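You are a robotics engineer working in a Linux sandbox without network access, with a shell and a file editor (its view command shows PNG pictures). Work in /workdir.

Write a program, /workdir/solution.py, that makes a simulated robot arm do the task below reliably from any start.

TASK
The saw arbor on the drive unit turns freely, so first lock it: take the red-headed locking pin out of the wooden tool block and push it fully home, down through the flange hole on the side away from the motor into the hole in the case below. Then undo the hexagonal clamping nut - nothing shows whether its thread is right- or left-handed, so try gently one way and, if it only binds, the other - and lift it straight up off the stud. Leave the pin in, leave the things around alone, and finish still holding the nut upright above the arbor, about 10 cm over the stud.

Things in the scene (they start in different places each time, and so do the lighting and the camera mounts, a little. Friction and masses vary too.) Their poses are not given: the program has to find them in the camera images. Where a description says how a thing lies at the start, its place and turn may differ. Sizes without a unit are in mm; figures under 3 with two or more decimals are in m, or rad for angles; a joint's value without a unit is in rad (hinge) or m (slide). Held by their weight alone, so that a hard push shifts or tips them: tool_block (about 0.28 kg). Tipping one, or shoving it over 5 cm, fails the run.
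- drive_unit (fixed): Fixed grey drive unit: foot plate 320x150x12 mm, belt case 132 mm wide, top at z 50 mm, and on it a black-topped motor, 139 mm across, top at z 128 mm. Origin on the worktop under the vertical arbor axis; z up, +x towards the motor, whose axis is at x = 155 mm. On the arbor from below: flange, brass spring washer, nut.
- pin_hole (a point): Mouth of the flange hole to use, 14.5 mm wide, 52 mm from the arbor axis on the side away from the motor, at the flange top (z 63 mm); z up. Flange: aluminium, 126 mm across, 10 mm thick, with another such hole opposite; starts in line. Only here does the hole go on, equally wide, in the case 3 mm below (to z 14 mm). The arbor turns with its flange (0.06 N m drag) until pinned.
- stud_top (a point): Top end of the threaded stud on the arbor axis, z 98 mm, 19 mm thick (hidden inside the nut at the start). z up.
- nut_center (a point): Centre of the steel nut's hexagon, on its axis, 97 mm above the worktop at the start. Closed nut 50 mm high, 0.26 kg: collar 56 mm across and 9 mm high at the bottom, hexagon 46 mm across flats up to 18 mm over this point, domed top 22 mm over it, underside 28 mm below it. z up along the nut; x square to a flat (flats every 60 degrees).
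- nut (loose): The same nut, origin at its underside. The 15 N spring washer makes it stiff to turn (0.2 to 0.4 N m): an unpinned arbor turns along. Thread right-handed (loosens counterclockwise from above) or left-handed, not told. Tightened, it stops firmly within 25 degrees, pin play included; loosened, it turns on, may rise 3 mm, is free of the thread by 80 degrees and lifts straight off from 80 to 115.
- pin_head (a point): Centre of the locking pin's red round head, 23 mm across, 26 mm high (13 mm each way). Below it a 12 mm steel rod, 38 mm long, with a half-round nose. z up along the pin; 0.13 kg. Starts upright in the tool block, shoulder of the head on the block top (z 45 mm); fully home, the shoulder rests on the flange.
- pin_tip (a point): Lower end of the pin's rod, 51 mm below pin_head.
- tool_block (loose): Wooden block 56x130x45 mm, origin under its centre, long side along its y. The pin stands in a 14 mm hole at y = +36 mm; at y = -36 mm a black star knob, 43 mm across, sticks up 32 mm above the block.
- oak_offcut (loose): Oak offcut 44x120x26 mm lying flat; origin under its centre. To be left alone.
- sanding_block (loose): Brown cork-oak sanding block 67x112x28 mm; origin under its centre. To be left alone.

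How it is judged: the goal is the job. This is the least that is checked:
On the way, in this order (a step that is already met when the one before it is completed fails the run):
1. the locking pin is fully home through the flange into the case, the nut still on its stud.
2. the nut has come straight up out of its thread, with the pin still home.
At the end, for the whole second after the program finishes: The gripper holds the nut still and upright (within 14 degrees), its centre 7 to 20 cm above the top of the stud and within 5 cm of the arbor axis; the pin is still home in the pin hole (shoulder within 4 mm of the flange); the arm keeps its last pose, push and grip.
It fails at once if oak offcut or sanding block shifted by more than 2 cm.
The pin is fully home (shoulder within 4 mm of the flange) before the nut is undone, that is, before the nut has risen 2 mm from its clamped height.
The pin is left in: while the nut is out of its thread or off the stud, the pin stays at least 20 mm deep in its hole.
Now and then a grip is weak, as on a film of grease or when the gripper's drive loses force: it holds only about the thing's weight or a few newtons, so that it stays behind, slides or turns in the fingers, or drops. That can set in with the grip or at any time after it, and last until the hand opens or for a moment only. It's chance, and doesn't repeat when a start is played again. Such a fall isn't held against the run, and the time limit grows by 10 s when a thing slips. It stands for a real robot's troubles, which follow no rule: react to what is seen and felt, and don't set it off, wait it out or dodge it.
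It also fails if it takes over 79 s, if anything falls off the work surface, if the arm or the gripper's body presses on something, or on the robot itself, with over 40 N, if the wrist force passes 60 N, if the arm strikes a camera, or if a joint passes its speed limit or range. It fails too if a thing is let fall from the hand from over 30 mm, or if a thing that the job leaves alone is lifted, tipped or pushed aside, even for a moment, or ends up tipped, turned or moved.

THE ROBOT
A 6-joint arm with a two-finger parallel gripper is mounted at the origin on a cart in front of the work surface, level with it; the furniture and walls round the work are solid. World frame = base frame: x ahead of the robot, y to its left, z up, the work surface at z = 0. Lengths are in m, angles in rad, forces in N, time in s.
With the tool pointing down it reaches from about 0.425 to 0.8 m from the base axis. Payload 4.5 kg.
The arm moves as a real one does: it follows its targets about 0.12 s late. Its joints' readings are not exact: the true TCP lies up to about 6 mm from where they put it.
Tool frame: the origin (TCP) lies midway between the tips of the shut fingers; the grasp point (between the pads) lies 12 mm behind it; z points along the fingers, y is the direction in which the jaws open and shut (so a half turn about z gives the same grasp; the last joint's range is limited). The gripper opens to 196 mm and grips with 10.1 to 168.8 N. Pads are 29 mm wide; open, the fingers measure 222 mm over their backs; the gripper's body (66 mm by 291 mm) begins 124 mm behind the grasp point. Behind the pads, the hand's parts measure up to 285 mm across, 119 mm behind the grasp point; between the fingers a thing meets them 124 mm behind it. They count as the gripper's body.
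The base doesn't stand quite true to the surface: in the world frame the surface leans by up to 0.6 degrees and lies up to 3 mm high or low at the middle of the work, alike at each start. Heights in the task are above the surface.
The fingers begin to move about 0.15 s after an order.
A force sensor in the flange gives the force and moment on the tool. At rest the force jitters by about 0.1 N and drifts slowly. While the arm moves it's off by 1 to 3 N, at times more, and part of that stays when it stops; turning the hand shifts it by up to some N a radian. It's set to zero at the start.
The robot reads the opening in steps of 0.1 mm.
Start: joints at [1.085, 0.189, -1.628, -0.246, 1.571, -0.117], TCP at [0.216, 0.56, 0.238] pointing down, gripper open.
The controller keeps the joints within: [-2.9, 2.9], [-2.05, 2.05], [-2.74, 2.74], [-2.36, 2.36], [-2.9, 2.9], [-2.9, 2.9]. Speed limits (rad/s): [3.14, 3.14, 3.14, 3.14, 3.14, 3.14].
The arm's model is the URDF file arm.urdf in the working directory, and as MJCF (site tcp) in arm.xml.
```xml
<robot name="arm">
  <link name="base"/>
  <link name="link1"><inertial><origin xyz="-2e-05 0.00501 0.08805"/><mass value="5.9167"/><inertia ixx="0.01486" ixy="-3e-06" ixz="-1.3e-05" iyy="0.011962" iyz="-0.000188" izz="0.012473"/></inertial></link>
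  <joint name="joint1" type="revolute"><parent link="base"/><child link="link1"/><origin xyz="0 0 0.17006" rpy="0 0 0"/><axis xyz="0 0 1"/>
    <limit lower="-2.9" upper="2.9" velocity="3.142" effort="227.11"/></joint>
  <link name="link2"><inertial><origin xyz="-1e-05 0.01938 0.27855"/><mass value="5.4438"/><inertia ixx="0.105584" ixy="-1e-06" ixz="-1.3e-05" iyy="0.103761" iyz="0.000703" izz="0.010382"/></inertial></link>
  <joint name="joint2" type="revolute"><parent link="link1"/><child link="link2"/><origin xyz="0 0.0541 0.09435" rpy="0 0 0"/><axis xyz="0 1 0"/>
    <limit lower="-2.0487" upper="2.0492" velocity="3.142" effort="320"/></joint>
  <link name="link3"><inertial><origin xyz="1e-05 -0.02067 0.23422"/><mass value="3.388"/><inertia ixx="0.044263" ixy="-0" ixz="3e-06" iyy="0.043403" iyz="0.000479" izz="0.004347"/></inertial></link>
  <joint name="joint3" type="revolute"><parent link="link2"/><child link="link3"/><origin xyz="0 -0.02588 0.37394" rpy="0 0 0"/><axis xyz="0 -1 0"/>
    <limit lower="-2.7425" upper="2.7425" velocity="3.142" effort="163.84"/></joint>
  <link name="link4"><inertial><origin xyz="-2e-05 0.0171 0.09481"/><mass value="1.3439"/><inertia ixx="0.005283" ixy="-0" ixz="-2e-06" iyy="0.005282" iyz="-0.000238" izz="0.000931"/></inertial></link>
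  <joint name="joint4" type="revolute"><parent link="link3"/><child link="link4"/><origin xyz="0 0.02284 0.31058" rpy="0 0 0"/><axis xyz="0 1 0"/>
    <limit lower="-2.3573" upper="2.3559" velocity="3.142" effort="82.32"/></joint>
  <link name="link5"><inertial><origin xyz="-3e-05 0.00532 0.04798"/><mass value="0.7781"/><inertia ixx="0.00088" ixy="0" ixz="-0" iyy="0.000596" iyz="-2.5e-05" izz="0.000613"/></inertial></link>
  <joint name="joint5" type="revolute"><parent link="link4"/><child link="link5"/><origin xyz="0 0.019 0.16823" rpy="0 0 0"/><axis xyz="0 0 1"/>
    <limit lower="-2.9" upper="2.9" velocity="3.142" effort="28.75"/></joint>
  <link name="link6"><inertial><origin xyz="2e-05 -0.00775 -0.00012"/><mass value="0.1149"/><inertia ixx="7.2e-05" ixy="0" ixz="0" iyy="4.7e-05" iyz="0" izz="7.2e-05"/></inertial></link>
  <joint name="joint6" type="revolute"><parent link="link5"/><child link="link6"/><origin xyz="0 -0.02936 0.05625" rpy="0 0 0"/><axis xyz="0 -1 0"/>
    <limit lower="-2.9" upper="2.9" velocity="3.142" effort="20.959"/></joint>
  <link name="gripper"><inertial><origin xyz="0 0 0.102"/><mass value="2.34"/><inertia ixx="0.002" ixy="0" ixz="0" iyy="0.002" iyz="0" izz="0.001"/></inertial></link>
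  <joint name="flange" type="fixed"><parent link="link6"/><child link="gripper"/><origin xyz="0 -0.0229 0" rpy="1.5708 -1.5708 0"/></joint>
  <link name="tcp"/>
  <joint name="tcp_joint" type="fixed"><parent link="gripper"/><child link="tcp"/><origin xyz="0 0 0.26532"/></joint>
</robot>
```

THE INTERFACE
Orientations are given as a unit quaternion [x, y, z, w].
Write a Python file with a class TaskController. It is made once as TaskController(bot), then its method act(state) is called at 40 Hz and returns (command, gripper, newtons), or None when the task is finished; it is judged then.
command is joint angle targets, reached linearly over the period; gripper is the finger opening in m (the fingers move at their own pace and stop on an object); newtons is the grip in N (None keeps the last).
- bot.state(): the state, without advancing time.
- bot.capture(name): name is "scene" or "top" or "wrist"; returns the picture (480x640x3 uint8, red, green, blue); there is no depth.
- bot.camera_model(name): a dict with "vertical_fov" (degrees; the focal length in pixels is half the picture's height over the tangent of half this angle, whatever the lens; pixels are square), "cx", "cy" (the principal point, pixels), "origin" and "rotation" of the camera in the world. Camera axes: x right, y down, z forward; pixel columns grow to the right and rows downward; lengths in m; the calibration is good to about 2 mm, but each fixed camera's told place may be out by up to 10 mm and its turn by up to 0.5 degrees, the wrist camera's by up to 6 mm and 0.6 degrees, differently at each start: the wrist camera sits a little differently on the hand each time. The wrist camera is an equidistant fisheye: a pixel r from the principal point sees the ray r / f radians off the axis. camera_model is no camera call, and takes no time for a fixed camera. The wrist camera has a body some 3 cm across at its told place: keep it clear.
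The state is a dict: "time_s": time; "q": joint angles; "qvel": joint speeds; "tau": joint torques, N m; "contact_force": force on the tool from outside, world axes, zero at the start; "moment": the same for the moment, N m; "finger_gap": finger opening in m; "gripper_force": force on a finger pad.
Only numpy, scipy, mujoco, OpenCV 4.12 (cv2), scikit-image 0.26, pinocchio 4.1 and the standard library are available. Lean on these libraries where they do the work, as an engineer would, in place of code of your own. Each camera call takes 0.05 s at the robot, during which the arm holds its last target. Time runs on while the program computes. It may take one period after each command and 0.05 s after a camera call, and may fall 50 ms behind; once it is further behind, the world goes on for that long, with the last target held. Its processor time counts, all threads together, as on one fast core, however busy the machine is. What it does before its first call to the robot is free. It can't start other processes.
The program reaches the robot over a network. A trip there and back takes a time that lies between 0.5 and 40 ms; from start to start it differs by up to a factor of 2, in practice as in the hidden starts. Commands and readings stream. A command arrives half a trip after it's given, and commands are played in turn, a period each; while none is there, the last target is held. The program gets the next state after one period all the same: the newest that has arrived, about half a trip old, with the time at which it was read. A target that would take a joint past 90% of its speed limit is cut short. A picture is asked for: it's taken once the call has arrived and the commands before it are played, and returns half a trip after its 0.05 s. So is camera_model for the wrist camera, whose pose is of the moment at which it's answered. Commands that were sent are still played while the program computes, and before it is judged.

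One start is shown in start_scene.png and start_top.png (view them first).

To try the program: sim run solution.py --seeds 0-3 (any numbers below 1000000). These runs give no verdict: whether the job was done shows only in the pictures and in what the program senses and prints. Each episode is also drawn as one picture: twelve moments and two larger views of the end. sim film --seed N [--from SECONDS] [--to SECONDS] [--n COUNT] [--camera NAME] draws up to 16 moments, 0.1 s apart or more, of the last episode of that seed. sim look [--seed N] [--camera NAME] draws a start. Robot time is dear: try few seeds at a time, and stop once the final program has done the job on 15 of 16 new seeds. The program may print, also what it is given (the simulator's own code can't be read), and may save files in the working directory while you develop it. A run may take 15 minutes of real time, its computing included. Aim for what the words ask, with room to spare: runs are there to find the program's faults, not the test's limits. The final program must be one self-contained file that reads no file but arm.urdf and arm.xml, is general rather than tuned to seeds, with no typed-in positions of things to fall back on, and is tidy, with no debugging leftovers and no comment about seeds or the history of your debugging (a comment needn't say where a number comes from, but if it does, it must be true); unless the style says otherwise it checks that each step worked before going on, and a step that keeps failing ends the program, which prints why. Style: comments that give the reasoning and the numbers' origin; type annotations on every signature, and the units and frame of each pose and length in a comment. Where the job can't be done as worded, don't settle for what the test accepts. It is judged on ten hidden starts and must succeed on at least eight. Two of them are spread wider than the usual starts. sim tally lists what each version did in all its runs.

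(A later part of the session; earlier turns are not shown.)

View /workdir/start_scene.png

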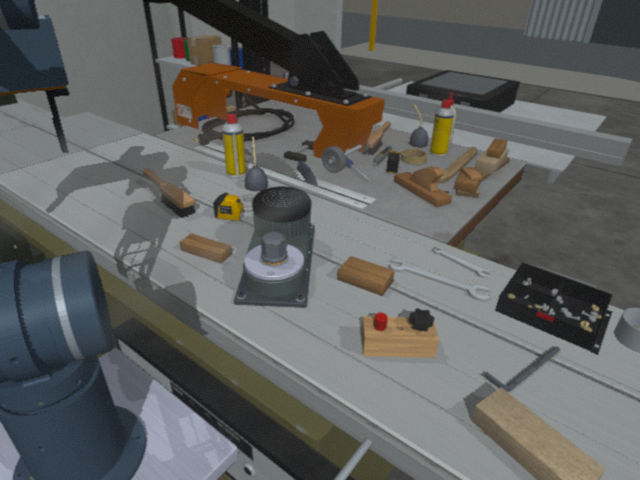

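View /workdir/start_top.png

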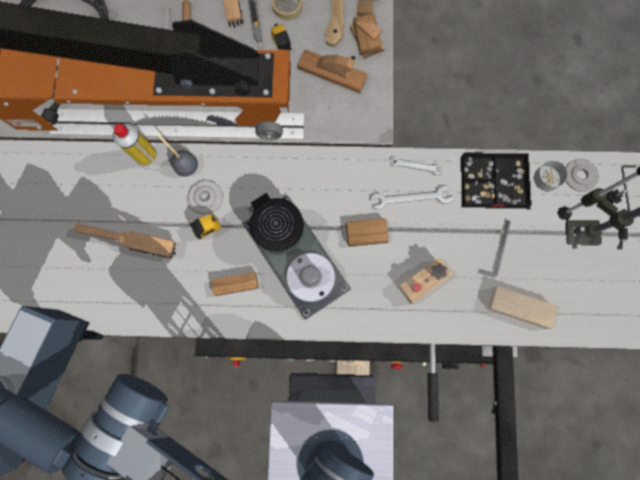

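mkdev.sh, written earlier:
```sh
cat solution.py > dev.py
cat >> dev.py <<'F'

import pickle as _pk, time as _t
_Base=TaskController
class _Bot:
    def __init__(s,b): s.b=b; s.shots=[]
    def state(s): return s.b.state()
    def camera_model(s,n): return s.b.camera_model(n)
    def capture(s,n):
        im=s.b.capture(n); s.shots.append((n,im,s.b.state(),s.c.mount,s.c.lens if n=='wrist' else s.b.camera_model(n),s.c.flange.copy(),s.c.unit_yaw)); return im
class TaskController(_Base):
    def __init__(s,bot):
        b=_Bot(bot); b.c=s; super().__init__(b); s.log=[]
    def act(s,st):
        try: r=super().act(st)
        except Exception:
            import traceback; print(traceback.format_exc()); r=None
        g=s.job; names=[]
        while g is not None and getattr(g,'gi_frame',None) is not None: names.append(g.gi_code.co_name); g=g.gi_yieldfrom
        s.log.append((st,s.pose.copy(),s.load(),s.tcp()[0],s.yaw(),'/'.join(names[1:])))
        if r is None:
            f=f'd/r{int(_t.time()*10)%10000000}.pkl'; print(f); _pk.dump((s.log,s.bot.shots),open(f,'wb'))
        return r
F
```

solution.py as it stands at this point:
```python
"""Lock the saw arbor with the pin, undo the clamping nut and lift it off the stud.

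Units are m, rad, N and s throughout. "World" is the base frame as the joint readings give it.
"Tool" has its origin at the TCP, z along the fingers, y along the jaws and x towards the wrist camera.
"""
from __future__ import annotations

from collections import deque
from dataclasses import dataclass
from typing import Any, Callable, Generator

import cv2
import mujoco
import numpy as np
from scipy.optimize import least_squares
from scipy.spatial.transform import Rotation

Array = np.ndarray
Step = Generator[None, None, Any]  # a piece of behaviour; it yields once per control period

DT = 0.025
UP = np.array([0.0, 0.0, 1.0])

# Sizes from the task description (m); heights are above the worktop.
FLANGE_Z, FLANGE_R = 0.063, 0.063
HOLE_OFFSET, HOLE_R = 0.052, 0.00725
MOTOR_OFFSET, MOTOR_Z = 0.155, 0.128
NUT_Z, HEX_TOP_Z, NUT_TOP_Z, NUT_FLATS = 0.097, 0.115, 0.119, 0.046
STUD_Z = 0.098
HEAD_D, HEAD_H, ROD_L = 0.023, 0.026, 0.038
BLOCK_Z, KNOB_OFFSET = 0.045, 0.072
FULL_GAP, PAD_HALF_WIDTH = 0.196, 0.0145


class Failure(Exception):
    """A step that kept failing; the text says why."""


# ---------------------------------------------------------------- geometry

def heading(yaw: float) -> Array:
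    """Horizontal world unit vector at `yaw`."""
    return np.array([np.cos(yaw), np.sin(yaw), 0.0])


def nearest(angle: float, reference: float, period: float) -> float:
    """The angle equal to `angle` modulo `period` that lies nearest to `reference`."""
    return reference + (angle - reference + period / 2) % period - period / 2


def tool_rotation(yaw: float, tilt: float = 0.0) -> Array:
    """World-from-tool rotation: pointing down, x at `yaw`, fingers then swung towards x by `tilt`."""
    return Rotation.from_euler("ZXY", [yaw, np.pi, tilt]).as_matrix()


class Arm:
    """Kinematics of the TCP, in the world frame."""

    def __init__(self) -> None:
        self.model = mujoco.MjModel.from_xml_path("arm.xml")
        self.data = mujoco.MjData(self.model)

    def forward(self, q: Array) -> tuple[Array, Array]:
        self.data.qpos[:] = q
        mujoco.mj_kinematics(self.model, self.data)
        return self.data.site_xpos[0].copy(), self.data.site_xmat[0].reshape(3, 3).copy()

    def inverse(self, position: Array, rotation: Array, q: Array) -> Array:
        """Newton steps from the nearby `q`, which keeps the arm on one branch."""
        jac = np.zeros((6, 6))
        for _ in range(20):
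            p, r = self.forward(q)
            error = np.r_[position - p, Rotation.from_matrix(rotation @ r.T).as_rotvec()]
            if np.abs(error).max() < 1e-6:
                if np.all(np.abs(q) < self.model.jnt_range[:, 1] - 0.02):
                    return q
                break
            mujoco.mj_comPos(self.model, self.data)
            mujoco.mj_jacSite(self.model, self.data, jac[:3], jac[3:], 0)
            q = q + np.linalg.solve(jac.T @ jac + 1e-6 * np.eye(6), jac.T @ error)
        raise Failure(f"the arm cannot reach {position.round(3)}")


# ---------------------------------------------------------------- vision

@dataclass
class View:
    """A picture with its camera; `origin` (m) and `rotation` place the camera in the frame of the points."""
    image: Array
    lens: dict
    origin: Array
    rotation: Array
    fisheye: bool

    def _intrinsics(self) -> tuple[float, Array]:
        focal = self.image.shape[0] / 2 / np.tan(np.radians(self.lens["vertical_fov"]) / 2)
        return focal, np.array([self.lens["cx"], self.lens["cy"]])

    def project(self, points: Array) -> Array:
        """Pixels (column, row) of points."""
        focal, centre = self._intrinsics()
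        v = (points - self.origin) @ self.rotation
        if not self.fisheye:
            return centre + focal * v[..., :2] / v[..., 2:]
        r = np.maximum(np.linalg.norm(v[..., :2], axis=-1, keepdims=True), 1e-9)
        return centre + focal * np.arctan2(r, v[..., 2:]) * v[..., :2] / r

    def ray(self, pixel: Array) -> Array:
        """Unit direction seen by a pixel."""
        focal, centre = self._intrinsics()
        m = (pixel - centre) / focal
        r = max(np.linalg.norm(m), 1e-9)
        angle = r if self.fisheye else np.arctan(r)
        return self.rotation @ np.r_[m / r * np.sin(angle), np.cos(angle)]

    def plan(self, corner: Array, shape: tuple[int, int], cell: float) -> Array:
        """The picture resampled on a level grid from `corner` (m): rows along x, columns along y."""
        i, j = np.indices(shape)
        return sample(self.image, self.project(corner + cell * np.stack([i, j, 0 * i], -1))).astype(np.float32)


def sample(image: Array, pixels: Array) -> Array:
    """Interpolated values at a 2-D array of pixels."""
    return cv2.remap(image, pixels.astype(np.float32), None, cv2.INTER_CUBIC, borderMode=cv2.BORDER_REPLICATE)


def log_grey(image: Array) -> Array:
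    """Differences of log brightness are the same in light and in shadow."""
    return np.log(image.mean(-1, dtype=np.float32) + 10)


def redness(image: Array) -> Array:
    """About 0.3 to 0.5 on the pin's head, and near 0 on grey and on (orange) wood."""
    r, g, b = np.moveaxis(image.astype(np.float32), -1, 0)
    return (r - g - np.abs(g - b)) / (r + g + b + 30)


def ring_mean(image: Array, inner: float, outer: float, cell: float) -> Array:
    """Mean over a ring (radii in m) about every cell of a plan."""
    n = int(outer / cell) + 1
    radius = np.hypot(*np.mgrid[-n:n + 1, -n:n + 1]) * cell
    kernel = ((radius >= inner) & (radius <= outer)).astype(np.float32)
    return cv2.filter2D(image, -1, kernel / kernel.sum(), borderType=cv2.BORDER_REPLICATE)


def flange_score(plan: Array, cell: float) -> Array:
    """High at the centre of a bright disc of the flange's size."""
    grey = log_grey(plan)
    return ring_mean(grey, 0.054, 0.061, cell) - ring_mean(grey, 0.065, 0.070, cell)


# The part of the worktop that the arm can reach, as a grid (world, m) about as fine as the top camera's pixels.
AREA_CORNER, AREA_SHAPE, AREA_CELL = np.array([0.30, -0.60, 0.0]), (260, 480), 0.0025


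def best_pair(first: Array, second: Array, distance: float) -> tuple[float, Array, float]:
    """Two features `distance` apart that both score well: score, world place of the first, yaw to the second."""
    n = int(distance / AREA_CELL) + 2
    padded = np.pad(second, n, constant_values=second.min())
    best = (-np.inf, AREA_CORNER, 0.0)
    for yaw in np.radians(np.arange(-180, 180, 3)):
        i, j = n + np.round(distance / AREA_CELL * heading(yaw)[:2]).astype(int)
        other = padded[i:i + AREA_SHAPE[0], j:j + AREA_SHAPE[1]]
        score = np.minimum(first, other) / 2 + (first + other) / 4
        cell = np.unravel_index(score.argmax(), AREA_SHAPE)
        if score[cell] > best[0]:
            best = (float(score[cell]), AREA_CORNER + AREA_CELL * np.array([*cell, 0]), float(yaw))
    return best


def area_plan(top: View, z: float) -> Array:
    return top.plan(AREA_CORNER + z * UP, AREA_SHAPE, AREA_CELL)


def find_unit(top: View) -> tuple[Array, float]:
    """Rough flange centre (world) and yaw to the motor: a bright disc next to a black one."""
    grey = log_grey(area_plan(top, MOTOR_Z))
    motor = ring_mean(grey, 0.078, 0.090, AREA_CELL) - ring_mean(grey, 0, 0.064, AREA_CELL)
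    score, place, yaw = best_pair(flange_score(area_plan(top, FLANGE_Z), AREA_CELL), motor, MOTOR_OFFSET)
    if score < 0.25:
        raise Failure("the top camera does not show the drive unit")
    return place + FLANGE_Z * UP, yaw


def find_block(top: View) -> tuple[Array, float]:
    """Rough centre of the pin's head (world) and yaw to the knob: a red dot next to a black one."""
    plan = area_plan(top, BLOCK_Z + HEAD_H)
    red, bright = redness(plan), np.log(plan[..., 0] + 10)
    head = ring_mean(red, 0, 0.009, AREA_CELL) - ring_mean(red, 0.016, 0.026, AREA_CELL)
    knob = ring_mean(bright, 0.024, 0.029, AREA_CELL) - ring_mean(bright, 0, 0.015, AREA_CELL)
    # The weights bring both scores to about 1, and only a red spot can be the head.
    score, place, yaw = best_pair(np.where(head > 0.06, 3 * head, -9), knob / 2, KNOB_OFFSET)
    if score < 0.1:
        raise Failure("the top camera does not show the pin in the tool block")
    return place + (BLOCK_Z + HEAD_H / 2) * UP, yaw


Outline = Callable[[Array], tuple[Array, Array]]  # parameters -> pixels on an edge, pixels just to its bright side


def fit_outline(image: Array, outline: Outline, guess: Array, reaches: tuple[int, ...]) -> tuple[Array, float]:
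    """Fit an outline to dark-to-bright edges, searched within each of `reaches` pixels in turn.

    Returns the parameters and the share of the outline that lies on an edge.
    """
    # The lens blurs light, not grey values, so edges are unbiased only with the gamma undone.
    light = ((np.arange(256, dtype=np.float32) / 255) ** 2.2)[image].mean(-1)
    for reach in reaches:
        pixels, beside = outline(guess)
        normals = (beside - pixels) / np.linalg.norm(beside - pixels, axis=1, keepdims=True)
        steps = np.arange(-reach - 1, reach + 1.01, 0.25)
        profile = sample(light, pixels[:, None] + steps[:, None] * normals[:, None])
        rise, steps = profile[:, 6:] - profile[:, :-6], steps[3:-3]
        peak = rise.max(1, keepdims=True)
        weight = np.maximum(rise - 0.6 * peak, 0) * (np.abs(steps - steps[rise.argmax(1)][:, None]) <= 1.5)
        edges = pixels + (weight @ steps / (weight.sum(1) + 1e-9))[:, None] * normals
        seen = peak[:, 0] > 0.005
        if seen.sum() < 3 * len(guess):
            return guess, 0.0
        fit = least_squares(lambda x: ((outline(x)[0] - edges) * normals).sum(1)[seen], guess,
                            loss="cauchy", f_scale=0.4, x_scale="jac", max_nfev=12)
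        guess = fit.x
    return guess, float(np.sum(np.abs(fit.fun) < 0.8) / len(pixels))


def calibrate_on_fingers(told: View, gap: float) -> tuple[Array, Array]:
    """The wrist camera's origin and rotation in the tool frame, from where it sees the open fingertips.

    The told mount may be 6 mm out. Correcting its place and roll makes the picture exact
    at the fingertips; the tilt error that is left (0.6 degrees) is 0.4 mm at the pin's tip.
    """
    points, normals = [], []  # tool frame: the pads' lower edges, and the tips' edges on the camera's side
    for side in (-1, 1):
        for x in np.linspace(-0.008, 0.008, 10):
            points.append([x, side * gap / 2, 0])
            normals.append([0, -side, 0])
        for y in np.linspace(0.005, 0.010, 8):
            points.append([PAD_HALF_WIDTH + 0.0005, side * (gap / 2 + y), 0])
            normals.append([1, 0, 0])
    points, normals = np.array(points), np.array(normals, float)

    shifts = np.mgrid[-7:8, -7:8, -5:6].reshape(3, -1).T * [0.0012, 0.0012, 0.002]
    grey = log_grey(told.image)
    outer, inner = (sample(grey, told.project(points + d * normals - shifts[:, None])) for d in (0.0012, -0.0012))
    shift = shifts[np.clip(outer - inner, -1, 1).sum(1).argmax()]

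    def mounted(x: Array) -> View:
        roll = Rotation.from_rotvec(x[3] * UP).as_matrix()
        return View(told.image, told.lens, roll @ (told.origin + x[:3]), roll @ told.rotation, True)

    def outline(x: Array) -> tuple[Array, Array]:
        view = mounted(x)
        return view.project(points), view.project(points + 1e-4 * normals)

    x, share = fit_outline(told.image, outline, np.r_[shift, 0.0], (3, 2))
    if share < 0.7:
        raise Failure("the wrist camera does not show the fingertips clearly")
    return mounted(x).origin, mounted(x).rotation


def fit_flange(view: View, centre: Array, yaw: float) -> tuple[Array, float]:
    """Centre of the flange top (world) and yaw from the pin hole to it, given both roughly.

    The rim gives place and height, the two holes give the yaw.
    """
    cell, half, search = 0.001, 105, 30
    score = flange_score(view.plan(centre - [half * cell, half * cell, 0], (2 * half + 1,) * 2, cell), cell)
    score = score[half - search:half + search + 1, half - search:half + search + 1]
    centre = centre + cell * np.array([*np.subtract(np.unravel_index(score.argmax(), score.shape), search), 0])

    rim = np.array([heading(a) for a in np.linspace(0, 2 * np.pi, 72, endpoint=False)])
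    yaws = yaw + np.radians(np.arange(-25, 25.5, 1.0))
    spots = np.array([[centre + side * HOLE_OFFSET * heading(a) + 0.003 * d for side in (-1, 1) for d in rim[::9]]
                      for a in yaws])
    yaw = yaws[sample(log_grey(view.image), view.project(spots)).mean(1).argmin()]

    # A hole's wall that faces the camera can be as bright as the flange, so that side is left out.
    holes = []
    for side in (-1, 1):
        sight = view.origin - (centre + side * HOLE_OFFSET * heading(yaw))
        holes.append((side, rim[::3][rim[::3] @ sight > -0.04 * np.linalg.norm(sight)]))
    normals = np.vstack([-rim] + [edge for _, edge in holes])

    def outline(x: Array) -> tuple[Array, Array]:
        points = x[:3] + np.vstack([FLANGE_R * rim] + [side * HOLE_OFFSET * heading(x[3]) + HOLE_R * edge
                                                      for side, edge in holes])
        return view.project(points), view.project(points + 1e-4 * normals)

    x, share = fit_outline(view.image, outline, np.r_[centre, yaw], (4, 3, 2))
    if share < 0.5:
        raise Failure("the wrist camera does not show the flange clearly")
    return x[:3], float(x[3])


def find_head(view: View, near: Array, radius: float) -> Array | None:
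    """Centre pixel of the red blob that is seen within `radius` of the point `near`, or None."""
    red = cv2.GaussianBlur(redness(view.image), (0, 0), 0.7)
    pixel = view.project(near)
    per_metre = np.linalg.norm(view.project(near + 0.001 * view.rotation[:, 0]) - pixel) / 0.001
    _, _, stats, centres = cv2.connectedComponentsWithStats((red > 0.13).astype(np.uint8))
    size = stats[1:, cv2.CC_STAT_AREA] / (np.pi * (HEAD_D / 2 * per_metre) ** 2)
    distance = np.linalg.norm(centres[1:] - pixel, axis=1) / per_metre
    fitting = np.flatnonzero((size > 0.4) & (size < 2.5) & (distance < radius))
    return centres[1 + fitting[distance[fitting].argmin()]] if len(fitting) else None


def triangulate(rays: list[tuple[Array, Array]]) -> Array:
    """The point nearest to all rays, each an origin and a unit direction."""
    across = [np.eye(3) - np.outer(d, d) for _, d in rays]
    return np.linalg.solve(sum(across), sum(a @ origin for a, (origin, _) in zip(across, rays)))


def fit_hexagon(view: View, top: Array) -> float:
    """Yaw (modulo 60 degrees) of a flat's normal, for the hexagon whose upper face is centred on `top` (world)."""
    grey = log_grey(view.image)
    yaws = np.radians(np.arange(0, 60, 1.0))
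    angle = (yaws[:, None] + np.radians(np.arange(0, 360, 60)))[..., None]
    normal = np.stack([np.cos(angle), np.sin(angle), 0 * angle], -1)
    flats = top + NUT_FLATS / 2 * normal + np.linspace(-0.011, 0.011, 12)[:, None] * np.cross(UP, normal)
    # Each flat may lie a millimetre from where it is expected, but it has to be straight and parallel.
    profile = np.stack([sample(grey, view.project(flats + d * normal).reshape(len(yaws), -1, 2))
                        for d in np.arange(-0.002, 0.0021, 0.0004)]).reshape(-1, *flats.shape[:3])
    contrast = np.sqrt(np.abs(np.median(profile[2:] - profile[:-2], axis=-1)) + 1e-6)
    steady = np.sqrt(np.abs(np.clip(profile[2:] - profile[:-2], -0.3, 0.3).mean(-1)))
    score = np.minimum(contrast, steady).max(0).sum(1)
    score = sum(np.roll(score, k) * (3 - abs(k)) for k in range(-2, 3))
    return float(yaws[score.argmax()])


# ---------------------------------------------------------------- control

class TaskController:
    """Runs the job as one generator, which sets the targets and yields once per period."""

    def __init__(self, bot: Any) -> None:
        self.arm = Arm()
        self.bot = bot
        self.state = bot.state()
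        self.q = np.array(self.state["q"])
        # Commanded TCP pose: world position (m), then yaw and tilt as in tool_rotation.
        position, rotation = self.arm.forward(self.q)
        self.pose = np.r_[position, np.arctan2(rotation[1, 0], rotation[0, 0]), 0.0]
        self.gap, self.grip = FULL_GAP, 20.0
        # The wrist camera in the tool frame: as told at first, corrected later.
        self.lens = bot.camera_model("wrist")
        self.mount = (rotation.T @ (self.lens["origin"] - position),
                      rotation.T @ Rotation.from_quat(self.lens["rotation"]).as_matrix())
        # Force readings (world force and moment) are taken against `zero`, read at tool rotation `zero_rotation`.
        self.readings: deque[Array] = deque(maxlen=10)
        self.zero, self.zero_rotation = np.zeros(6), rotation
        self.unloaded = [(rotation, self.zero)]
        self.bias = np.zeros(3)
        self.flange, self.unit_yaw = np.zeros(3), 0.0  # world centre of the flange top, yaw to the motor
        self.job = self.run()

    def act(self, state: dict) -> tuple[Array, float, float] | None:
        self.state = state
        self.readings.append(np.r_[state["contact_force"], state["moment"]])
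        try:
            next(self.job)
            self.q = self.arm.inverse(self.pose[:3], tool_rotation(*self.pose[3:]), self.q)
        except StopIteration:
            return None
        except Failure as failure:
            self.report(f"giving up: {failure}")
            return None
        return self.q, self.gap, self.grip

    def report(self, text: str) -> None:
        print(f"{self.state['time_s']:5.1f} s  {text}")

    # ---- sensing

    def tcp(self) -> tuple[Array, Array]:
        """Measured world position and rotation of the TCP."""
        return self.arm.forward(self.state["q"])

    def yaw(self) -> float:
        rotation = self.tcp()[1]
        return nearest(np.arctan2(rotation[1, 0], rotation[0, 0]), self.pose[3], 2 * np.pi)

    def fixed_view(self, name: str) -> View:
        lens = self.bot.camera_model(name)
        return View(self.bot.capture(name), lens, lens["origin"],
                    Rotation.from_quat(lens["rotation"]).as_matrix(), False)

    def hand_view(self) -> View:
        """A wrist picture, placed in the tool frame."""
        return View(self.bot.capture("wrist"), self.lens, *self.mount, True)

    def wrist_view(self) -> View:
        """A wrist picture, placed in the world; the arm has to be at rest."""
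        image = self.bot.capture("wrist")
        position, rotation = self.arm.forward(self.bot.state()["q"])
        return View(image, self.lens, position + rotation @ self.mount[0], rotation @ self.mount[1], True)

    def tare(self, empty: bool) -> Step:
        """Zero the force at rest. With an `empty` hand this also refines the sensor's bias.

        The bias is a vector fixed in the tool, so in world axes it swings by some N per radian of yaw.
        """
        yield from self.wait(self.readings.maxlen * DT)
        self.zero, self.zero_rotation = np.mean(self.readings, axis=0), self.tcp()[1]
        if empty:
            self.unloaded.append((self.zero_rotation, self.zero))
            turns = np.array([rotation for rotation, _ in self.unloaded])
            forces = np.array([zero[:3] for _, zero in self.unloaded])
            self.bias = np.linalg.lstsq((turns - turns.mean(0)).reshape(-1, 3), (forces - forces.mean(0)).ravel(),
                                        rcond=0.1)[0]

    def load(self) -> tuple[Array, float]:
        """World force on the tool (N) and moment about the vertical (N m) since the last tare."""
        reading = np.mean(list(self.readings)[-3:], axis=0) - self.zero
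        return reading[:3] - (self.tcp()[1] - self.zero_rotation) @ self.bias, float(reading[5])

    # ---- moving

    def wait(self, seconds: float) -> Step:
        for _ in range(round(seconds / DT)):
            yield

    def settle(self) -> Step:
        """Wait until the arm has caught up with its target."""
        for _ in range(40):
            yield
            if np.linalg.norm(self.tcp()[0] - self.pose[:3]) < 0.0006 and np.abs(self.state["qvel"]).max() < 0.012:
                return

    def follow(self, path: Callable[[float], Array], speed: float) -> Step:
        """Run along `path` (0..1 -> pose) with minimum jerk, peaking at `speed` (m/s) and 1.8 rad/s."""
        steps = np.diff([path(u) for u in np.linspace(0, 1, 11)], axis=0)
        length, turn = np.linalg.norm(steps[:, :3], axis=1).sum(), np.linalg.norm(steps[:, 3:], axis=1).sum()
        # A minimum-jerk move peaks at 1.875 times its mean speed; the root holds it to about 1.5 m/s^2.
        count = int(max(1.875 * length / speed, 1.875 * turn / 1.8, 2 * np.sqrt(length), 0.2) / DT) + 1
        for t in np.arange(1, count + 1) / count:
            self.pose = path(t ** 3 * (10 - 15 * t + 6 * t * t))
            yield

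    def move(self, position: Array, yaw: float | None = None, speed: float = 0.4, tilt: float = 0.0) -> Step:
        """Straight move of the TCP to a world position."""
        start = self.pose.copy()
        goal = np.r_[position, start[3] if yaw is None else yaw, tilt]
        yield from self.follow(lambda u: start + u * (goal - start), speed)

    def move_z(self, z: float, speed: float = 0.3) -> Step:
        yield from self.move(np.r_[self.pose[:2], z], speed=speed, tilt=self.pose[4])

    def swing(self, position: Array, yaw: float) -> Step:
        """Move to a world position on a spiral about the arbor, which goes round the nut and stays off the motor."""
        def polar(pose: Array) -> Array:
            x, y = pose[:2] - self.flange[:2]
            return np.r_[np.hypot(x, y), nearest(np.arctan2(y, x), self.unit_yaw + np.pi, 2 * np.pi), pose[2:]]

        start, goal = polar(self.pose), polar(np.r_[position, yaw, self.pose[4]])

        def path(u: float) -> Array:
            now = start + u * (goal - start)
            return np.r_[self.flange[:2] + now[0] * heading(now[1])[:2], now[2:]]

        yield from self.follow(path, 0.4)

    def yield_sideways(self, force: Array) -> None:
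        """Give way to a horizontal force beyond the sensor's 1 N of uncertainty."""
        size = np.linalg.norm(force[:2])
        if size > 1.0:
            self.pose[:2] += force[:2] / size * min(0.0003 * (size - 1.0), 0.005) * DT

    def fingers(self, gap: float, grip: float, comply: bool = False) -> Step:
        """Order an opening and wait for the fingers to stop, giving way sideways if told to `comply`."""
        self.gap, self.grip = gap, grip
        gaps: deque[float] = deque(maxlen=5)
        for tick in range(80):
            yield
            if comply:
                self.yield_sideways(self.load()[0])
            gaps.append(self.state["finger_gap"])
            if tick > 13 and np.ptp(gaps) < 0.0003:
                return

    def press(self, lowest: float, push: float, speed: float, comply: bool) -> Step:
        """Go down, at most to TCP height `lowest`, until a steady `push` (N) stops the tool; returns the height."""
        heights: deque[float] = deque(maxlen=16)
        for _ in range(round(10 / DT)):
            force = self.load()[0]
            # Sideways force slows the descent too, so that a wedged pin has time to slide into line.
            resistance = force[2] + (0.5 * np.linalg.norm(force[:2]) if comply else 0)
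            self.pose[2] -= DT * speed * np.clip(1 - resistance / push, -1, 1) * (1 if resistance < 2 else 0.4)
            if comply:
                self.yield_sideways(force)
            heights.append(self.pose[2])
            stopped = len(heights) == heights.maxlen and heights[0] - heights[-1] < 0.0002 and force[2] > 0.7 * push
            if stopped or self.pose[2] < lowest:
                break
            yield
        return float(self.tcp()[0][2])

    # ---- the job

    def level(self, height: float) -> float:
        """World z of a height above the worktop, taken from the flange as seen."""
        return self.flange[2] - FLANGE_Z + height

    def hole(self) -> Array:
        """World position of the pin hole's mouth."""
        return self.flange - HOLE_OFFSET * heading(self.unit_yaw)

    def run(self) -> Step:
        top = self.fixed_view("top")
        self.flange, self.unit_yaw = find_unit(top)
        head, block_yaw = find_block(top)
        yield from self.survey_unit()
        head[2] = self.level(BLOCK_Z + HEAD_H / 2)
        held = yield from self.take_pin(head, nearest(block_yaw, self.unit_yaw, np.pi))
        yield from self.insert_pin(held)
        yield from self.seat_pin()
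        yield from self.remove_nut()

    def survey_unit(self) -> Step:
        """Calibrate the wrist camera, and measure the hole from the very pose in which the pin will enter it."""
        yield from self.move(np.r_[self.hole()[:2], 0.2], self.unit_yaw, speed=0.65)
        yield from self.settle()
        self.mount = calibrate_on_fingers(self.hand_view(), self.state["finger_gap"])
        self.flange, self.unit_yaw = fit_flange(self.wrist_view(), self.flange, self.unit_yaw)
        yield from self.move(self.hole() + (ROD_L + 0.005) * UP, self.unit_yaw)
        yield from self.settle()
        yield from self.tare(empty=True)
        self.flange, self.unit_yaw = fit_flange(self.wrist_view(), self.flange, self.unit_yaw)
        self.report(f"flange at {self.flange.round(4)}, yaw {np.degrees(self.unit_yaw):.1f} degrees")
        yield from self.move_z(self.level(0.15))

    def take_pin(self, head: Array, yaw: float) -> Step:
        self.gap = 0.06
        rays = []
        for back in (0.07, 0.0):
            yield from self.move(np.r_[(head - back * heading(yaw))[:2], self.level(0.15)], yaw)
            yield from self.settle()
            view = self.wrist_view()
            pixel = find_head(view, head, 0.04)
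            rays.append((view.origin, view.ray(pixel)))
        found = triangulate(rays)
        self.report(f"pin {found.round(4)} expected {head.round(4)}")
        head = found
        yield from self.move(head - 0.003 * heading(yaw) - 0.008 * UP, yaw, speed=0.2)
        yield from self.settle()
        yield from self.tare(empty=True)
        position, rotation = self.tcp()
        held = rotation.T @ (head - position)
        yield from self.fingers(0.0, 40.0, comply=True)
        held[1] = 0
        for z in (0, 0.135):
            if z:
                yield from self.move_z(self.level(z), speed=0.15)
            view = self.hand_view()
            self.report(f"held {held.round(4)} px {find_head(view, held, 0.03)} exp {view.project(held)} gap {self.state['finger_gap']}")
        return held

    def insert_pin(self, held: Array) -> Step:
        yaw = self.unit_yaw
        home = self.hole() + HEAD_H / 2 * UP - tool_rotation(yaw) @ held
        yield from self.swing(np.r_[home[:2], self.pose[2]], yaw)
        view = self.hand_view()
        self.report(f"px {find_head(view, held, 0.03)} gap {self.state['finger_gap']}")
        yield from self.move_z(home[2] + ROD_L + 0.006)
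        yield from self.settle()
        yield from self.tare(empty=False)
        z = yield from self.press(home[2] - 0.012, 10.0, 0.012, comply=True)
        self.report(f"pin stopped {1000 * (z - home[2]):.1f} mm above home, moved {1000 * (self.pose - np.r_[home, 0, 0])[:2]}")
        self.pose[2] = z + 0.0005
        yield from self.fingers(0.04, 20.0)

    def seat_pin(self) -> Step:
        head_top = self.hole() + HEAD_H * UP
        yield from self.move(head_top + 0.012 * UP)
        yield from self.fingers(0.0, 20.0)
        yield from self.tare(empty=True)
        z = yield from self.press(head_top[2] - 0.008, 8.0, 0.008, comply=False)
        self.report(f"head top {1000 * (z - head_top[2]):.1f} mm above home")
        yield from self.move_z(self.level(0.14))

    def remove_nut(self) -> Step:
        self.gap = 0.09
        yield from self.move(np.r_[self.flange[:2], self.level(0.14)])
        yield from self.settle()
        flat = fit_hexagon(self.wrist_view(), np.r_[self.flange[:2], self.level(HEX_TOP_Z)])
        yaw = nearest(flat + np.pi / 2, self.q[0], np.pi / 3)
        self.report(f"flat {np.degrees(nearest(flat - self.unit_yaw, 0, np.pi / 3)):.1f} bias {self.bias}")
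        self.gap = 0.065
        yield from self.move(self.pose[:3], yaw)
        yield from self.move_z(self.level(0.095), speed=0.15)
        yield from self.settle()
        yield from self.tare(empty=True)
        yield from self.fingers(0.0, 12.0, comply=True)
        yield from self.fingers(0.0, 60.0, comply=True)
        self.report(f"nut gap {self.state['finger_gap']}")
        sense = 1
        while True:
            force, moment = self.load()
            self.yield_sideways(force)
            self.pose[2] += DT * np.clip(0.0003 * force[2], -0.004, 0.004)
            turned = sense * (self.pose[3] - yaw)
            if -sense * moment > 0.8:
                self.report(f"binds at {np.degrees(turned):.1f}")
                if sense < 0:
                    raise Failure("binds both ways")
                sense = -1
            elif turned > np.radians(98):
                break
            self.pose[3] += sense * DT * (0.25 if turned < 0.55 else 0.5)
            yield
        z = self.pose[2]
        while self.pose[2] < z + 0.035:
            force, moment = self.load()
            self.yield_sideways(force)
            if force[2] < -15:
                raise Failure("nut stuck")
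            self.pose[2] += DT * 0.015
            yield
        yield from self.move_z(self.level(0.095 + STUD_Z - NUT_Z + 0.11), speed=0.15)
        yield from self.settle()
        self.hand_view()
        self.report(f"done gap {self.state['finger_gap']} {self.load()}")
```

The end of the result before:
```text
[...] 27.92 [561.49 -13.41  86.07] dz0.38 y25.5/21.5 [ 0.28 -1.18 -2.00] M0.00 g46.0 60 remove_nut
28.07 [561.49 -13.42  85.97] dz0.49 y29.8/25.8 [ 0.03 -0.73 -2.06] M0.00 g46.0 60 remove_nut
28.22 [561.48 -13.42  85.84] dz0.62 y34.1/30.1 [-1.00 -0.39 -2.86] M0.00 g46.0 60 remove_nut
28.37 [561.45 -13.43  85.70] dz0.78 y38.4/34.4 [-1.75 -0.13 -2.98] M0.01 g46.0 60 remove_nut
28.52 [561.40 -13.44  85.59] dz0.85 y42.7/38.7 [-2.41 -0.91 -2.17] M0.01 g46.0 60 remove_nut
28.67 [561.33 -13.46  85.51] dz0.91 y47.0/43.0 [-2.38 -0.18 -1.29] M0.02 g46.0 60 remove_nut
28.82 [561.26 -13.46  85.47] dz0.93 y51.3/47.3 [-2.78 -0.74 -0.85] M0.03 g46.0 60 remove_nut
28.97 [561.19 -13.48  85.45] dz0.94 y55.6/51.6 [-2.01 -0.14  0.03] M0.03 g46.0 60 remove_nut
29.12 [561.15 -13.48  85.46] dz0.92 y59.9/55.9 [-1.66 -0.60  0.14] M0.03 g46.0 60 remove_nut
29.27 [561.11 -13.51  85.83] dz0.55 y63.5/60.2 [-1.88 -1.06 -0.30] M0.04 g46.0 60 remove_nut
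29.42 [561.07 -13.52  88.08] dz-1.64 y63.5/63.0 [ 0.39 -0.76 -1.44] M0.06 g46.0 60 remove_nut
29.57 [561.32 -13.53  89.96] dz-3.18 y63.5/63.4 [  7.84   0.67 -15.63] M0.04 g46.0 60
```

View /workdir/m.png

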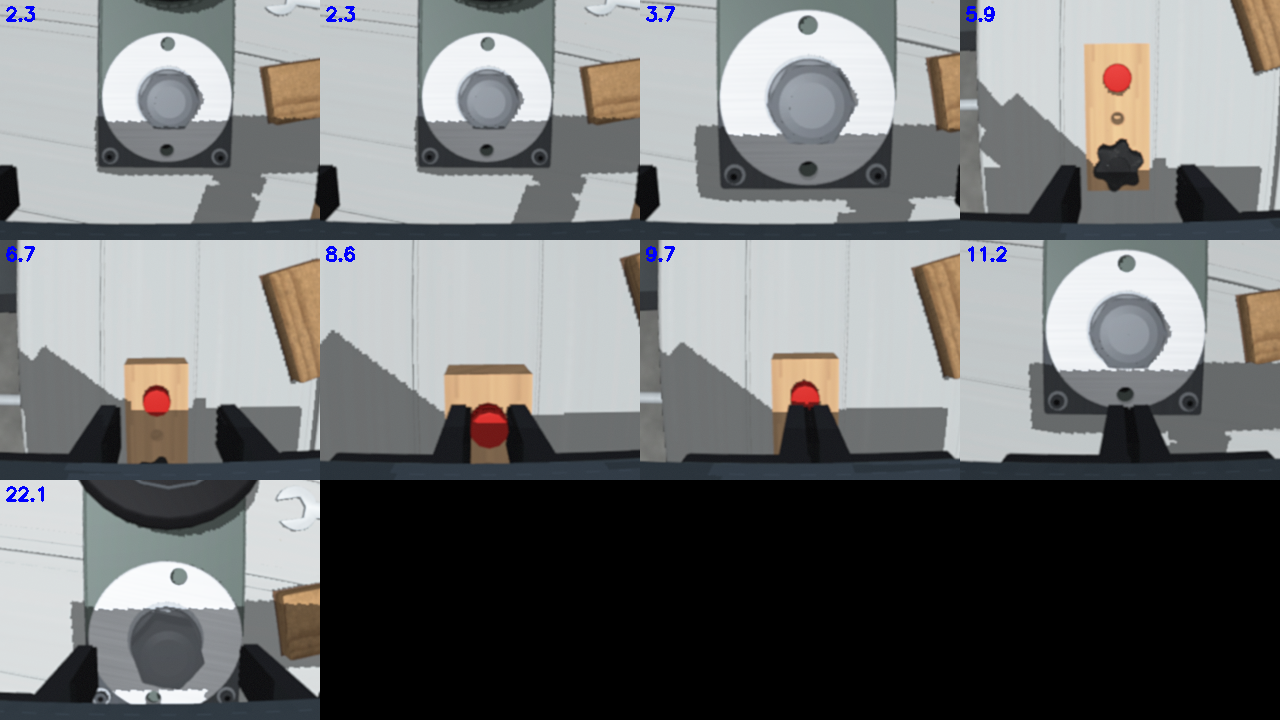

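```bash
cd /workdir; cat > ed.py <<'E'
s=open('solution.py').read()
s=s.replace("points.append([x, side * gap / 2, 0])","points.append([x, side * gap / 2, PAD_EDGE[1]])")
s=s.replace("points.append([PAD_HALF_WIDTH + 0.0005, side * (gap / 2 + y), 0])","points.append([PAD_EDGE[0], side * (gap / 2 + y), PAD_EDGE[1]])")
s=s.replace("FULL_GAP, PAD_HALF_WIDTH = 0.196, 0.0145\n","""FULL_GAP = 0.196

# Tool x and z (m) of the fingertip corner that the wrist camera sees. Measured: x by fitting
# views of the flange from several hand yaws, z by touching the flange with the fingertips.
PAD_EDGE = (0.015, -0.0043)

# Contacts were measured at about 30 N/mm and the arm lags some 0.15 s, so meeting a rigid
# thing at TOUCH_SPEED (m/s) peaks near 20 N, and GIVE (m/s per N) keeps the force loop stable.
TOUCH_SPEED, GIVE = 0.004, 0.0002
PIN_GRIP, NUT_GRIP = 30.0, 60.0  # N; the hexagon passes 60 N x 27 mm = 1.6 N m without any friction
BIND_TORQUE = 0.75  # N m; well above the 0.4 N m of a nut that turns
FREE_TURN = np.radians(98)  # middle of the 80 to 115 degrees in which the nut lifts off
ATTEMPTS = 4
""")
s=s.replace("min(0.0003 * (size - 1.0), 0.005)","min(GIVE * (size - 1.0), 0.005)")
i=s.index("    def press("); j=s.index("    # ---- the job")
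s=s[:i]+'''    def press(self, lowest: float, push: float, speed: Callable[[float], float], comply: bool) -> Step:
        """Go down at speed(TCP height) until a steady `push` (N) stops the tool or it passes the height `lowest`.

        Returns the measured TCP height. With `comply` the tool gives way sideways, so that a round nose finds a hole.
        """
        heights: deque[float] = deque(maxlen=16)
        while self.pose[2] > lowest:
            force = self.load()[0]
            # Sideways force slows the descent too, so that a wedged pin has time to slide into line.
            resistance = force[2] + (0.5 * np.linalg.norm(force[:2]) if comply else 0)
            if resistance < 2.5:
                self.pose[2] -= DT * speed(self.pose[2])
            else:
                self.pose[2] -= DT * np.clip(GIVE * (push - resistance), -TOUCH_SPEED, TOUCH_SPEED)
            if comply:
                self.yield_sideways(force)
            heights.append(self.pose[2])
            if len(heights) == heights.maxlen and np.ptp(heights) < 0.00015 and resistance > 0.7 * push:
                break
            yield
        return float(self.tcp()[0][2])

    def while_true(self, condition: Callable[[], bool], step: Step) -> Step:
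        """Run `step` for as long as `condition` holds; returns whether it held to the end."""
        for _ in step:
            yield
            if not condition():
                return False
        return True

    def between_fingers(self, width: float) -> bool:
        """Whether the fingers still stand on a thing of this width (m); the pads give by up to 1 mm."""
        return abs(self.state["finger_gap"] - width) < 0.002

    def gripping(self, width: float) -> bool:
        """Whether they also press on it with at least half the ordered force."""
        return self.between_fingers(width) and self.state["gripper_force"] > self.grip / 2

'''+s[j:]
i=s.index("    def run(");j=s.index("    def survey_unit")
s=s[:i]+'''    def run(self) -> Step:
        top = self.fixed_view("top")
        self.flange, self.unit_yaw = find_unit(top)
        head, block_yaw = find_block(top)
        yield from self.survey_unit()
        head[2] = self.level(BLOCK_Z + HEAD_H / 2)
        yield from self.lock_arbor(head, nearest(block_yaw, self.unit_yaw, np.pi))
        yield from self.remove_nut()
        self.report("done: the pin is home and the nut is held above the stud")

'''+s[j:]
i=s.index("    def take_pin(")
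s=s[:i]+'''    def lock_arbor(self, head: Array, yaw: float) -> Step:
        """Bring the pin, its head near the world point `head`, home; jaws at `yaw` close across the tool block."""
        for _ in range(ATTEMPTS):
            head = yield from self.locate_head(head, yaw)
            if head is None:
                raise Failure("the pin is not in the tool block")
            held = yield from self.take_pin(head, yaw)
            if held is None:
                continue
            yield from self.insert_pin(held)
            if (yield from self.seat_pin()):
                return
            raise Failure("the pin is not home")
        raise Failure("the pin keeps slipping")

    def locate_head(self, near: Array, yaw: float) -> Step:
        """World centre of the pin's head from two wrist pictures, or None. The hand ends above it."""
        self.gap = 0.06
        rays = []
        # First the camera is right above the head, then the fingers are: a 7 cm baseline at one height.
        for back in (self.mount[0][0], 0.0):
            yield from self.move(np.r_[(near - back * heading(yaw))[:2], self.level(0.15)], yaw)
            yield from self.settle()
            view = self.wrist_view()
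            pixel = find_head(view, near, 0.04)
            if pixel is None:
                return None
            rays.append((view.origin, view.ray(pixel)))
        self.report(f"pin {triangulate(rays).round(4)} expected {near.round(4)}")
        return triangulate(rays)

    def head_in_hand(self, held: Array) -> Array | None:
        """Where the head now is in the tool frame, if it has only slid along the fingers from `held`; None if lost."""
        view = self.hand_view()
        pixel = find_head(view, held, 0.015)
        if pixel is None or not self.between_fingers(HEAD_D):
            return None
        ray = view.ray(pixel)
        return np.array([held[0], 0.0, view.origin[2] + ray[2] * (held[0] - view.origin[0]) / ray[0]])

    def take_pin(self, head: Array, yaw: float) -> Step:
        """Draw the pin out of the block; returns its head's centre in the tool frame, or None if it stayed behind."""
        # 3 mm towards the camera keeps all of the head in sight; 6 mm below its centre leaves 7 mm to the block.
        grasp = head - 0.003 * heading(yaw) - 0.006 * UP
        yield from self.move(grasp, yaw, speed=0.2)
        yield from self.settle()
        yield from self.tare(empty=True)
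        position, rotation = self.tcp()
        held = rotation.T @ (head - position)
        yield from self.fingers(0.0, PIN_GRIP, comply=True)
        view = self.hand_view()
        pixel = find_head(view, held, 0.015)
        if pixel is not None and self.gripping(HEAD_D):
            ray = view.ray(pixel)
            self.report(f"held {held.round(4)}")
            held = view.origin + ray * (held[2] - view.origin[2]) / ray[2]
            self.report(f"held {held.round(4)}")
            # Check the grip while the rod is still in its hole, where a slip does no harm.
            if (yield from self.while_true(lambda: self.gripping(HEAD_D), self.move_z(grasp[2] + 0.02, 0.08))):
                yield from self.wait(0.15)
                now = self.head_in_hand(held)
                self.report(f"now {now}")
                if now is not None and abs(now[2] - held[2]) < 0.004 and self.gripping(HEAD_D):
                    yield from self.move_z(self.level(0.135), speed=0.15)
                    if self.between_fingers(HEAD_D):
                        return held
        self.report("the pin slipped in the fingers")
        if self.pose[2] < grasp[2] + 0.025 and self.between_fingers(HEAD_D):
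            yield from self.press(grasp[2] + 0.003, 5.0, lambda z: 0.015, comply=False)
        yield from self.fingers(0.06, PIN_GRIP)
        yield from self.move_z(self.level(0.15))
        return None

    def insert_pin(self, held: Array) -> Step:
        """Carry the pin to the hole, push it in and let go; the jaws lie along the rim, clear of the nut."""
        rotation = tool_rotation(self.unit_yaw)
        above = self.hole() - rotation @ (held * [1, 0, 0])
        yield from self.swing(np.r_[above[:2], self.pose[2]], self.unit_yaw)
        held = self.head_in_hand(held)
        self.report(f"held {held}")
        if held is None:
            raise Failure("dropped")
        home = self.hole() + HEAD_H / 2 * UP - rotation @ held
        yield from self.move_z(home[2] + ROD_L + 0.003, speed=0.15)
        yield from self.settle()
        yield from self.tare(empty=False)

        def speed(z: float) -> float:
            """Slow while the nose enters the flange and before the shoulder lands."""
            return 0.012 if 0.006 < z - home[2] < ROD_L - 0.005 else TOUCH_SPEED

        z = yield from self.press(max(home[2] - 0.005, self.flange[2] + 0.002), 10.0, speed, comply=True)
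        self.report(f"pin stopped {1000 * (z - home[2]):.1f} mm above home, moved {1000 * (self.pose[:2] - home[:2])}")
        self.pose[2] = z + 0.0005
        yield from self.fingers(0.04, PIN_GRIP)

    def seat_pin(self) -> Step:
        """Press on the head with the shut fingertips; returns whether it is as low as a pin that is home."""
        head_top = self.hole() + HEAD_H * UP
        yield from self.move(head_top + 0.006 * UP)
        yield from self.fingers(0.0, PIN_GRIP)
        yield from self.tare(empty=True)
        z = yield from self.press(head_top[2] - 0.005, 8.0, lambda z: TOUCH_SPEED, comply=False)
        self.report(f"head top {1000 * (z - head_top[2]):.1f} mm above home")
        yield from self.move_z(self.level(0.14))
        return abs(z - head_top[2]) < 0.003

    def remove_nut(self) -> Step:
        """Undo the nut and lift it off, gripping it anew whenever it slips."""
        clamped = None  # world yaw of a flat's normal before any turning
        for _ in range(ATTEMPTS):
            self.gap = 0.09
            yield from self.move(np.r_[self.flange[:2], self.level(0.14)])
            yield from self.settle()
            flat = fit_hexagon(self.wrist_view(), np.r_[self.flange[:2], self.level(HEX_TOP_Z)])
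            if clamped is None:
                clamped = flat
            self.turned = nearest(flat - clamped, self.turned, np.pi / 3)
            self.report(f"flat {np.degrees(nearest(flat - self.unit_yaw, 0, np.pi / 3)):.1f} turned {np.degrees(self.turned):.1f}")
            if (yield from self.grip_nut(flat)) and (yield from self.turn_nut()) and (yield from self.lift_nut()):
                return
            self.report("the nut slipped in the fingers")
            yield from self.fingers(0.07, NUT_GRIP)
            yield from self.move_z(self.level(0.14))
        raise Failure("the nut keeps slipping")

    def grip_nut(self, flat: float) -> Step:
        """Close on the two flats that leave the last joint mid-range; returns whether the grip is sound."""
        self.gap = 0.065
        yield from self.move(self.pose[:3], nearest(flat + np.pi / 2, self.q[0], np.pi / 3))
        # The fingertips stay 6 mm above the pin's head, which they pass over while turning.
        yield from self.move_z(self.level(FLANGE_Z + HEAD_H + 0.006), speed=0.15)
        yield from self.settle()
        yield from self.tare(empty=True)
        yield from self.fingers(0.0, 12.0, comply=True)  # lightly first, to centre the hand on the nut
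        yield from self.fingers(0.0, NUT_GRIP, comply=True)
        self.report(f"nut gap {self.state['finger_gap']}")
        return self.gripping(NUT_FLATS)

    def turn_nut(self) -> Step:
        """Turn until the nut is free of its thread, reversing once if it binds; returns False on a slip."""
        offset = self.turned - self.yaw()
        while self.gripping(NUT_FLATS):
            force, moment = self.load()
            self.turned = self.yaw() + offset
            self.yield_sideways(force)
            self.pose[2] += DT * np.clip(GIVE * force[2], -TOUCH_SPEED, TOUCH_SPEED)  # follow the thread's rise
            if -self.sense * moment > BIND_TORQUE:
                self.report(f"the nut binds at {np.degrees(self.turned):.0f} degrees")
                if self.sense < 0:
                    raise Failure("the nut binds both ways")
                self.sense = -1
                self.pose[3] = self.yaw()
            to_go = FREE_TURN - self.sense * (self.pose[3] + offset)
            if to_go < 1e-6 and FREE_TURN - self.sense * self.turned < 0.03:
                return True
            # Slowly for as long as this may still be the tightening way, which ends within 25 degrees.
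            trying = self.sense > 0 and self.turned < np.radians(27)
            self.pose[3] += self.sense * min(DT * (0.2 if trying else 0.5), to_go)
            yield
        return False

    def lift_nut(self) -> Step:
        """Lift the nut straight off the stud to its final place; returns False if it slipped."""
        seated = self.pose[2]
        while self.pose[2] < seated + 0.033:
            force = self.load()[0]
            self.yield_sideways(force)
            if force[2] < -15:
                raise Failure("nut stuck")
            if not self.gripping(NUT_FLATS):
                yield from self.press(seated + 0.002, 5.0, lambda z: 0.015, comply=True)
                return False
            self.pose[2] += DT * 0.02
            yield
        yield from self.move_z(seated + STUD_Z - NUT_Z + 0.11, speed=0.15)
        yield from self.settle()
        self.hand_view()
        self.report(f"done gap {self.state['finger_gap']} {self.load()}")
        return self.gripping(NUT_FLATS)
'''
s=s.replace("        self.job = self.run()","""        self.turned, self.sense = 0.0, 1  # the nut's turn so far and the way being tried, counterclockwise from above
        self.job = self.run()""")
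s=s.replace("min(0.0003","min(GIVE")
s=s.replace("1.875 * turn / 1.8","1.875 * turn / 1.5").replace("and 1.8 rad/s","and 1.5 rad/s")
open('solution.py','w').write(s)
E
python3 ed.py; sh mkdev.sh; sim run dev.py --seeds 0-2
```

```text
seed 0: ran (35.28 s, 0.09 s of it while the program computed)
  peaks (forces smoothed over 0.04 s; joint_speed as a share of its limit): {'wrist_N': 7.79, 'joint_speed': 0.65}
  printed:
      3.6 s  flange at [ 0.5612 -0.0134  0.0587], yaw 8.3 degrees
      6.9 s  pin [ 0.4475 -0.2464  0.0584] expected [ 0.455  -0.2425  0.0537]
      8.8 s  held [ 0.003  -0.0001 -0.0058]
      8.8 s  held [ 0.0033 -0.     -0.0058]
      9.5 s  now [ 0.00329417  0.         -0.00530322]
     12.1 s  held [ 0.00329417  0.         -0.00451504]
     18.2 s  pin stopped 4.1 mm above home, moved [-0.08185582  0.00714342]
     21.8 s  head top -0.0 mm above home
     23.0 s  flat 0.7 turned 0.0
     25.5 s  nut gap 0.045828
     27.1 s  the nut binds at 17 degrees
     33.9 s  done gap 0.045828 (array([ 0.34012775, -0.08140792, -2.96015291]), -0.025568688330028178)
     33.9 s  done: the pin is home and the nut is held above the stud
    d/r2182407.pkl
seed 1: ran (34.49 s, 0.15 s of it while the program computed)
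  peaks (forces smoothed over 0.04 s; joint_speed as a share of its limit): {'wrist_N': 7.24, 'joint_speed': 0.64}
  printed:
      3.5 s  flange at [0.6198 0.0927 0.0586], yaw 39.9 degrees
      6.4 s  pin [ 0.4912 -0.1089  0.0584] expected [ 0.485  -0.09    0.0536]
      8.3 s  held [ 0.003  -0.0001 -0.0058]
      8.3 s  held [ 0.0033 -0.0004 -0.0058]
      9.0 s  now [ 0.00333343  0.         -0.00552091]
     11.2 s  held [ 0.00333343  0.         -0.0048482 ]
     17.4 s  pin stopped 4.1 mm above home, moved [-0.07979404  0.00589769]
     20.9 s  head top 0.3 mm above home
     22.1 s  flat 1.1 turned 0.0
     24.6 s  nut gap 0.045828
     26.2 s  the nut binds at 17 degrees
     33.1 s  done gap 0.045828 (array([-0.06968719, -0.13784857, -3.79892249]), -0.12488547851324798)
     33.1 s  done: the pin is home and the nut is held above the stud
    d/r2182396.pkl
seed 2: ran (33.99 s, 0.1 s of it while the program computed)
  peaks (forces smoothed over 0.04 s; joint_speed as a share of its limit): {'wrist_N': 8.06, 'joint_speed': 0.44}
  printed:
      3.3 s  flange at [0.509  0.075  0.0589], yaw 10.9 degrees
      6.0 s  pin [ 0.526  -0.2161  0.0582] expected [ 0.535  -0.21    0.0539]
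      7.9 s  held [ 0.0029  0.0001 -0.0058]
      7.9 s  held [ 0.0031 -0.0005 -0.0058]
      8.6 s  now [ 0.00313223  0.         -0.00569733]
     11.0 s  held [ 0.00313223  0.         -0.00533985]
     16.9 s  pin stopped 5.1 mm above home, moved [-0.05376842 -0.001633  ]
     20.4 s  head top 0.3 mm above home
     21.6 s  flat 0.1 turned 0.0
     24.1 s  nut gap 0.045828
     25.7 s  the nut binds at 17 degrees
     32.6 s  done gap 0.045828 (array([-0.13056268, -0.34242589, -3.6077082 ]), 0.042387036549321654)
     32.6 s  done: the pin is home and the nut is held above the stud
    d/r2182414.pkl
seed 0 drawn, picture: /workdir/pics/film_8_0.png
seed 1 drawn, picture: /workdir/pics/film_8_1.png
seed 2 drawn, picture: /workdir/pics/film_8_2.png
3 run
```

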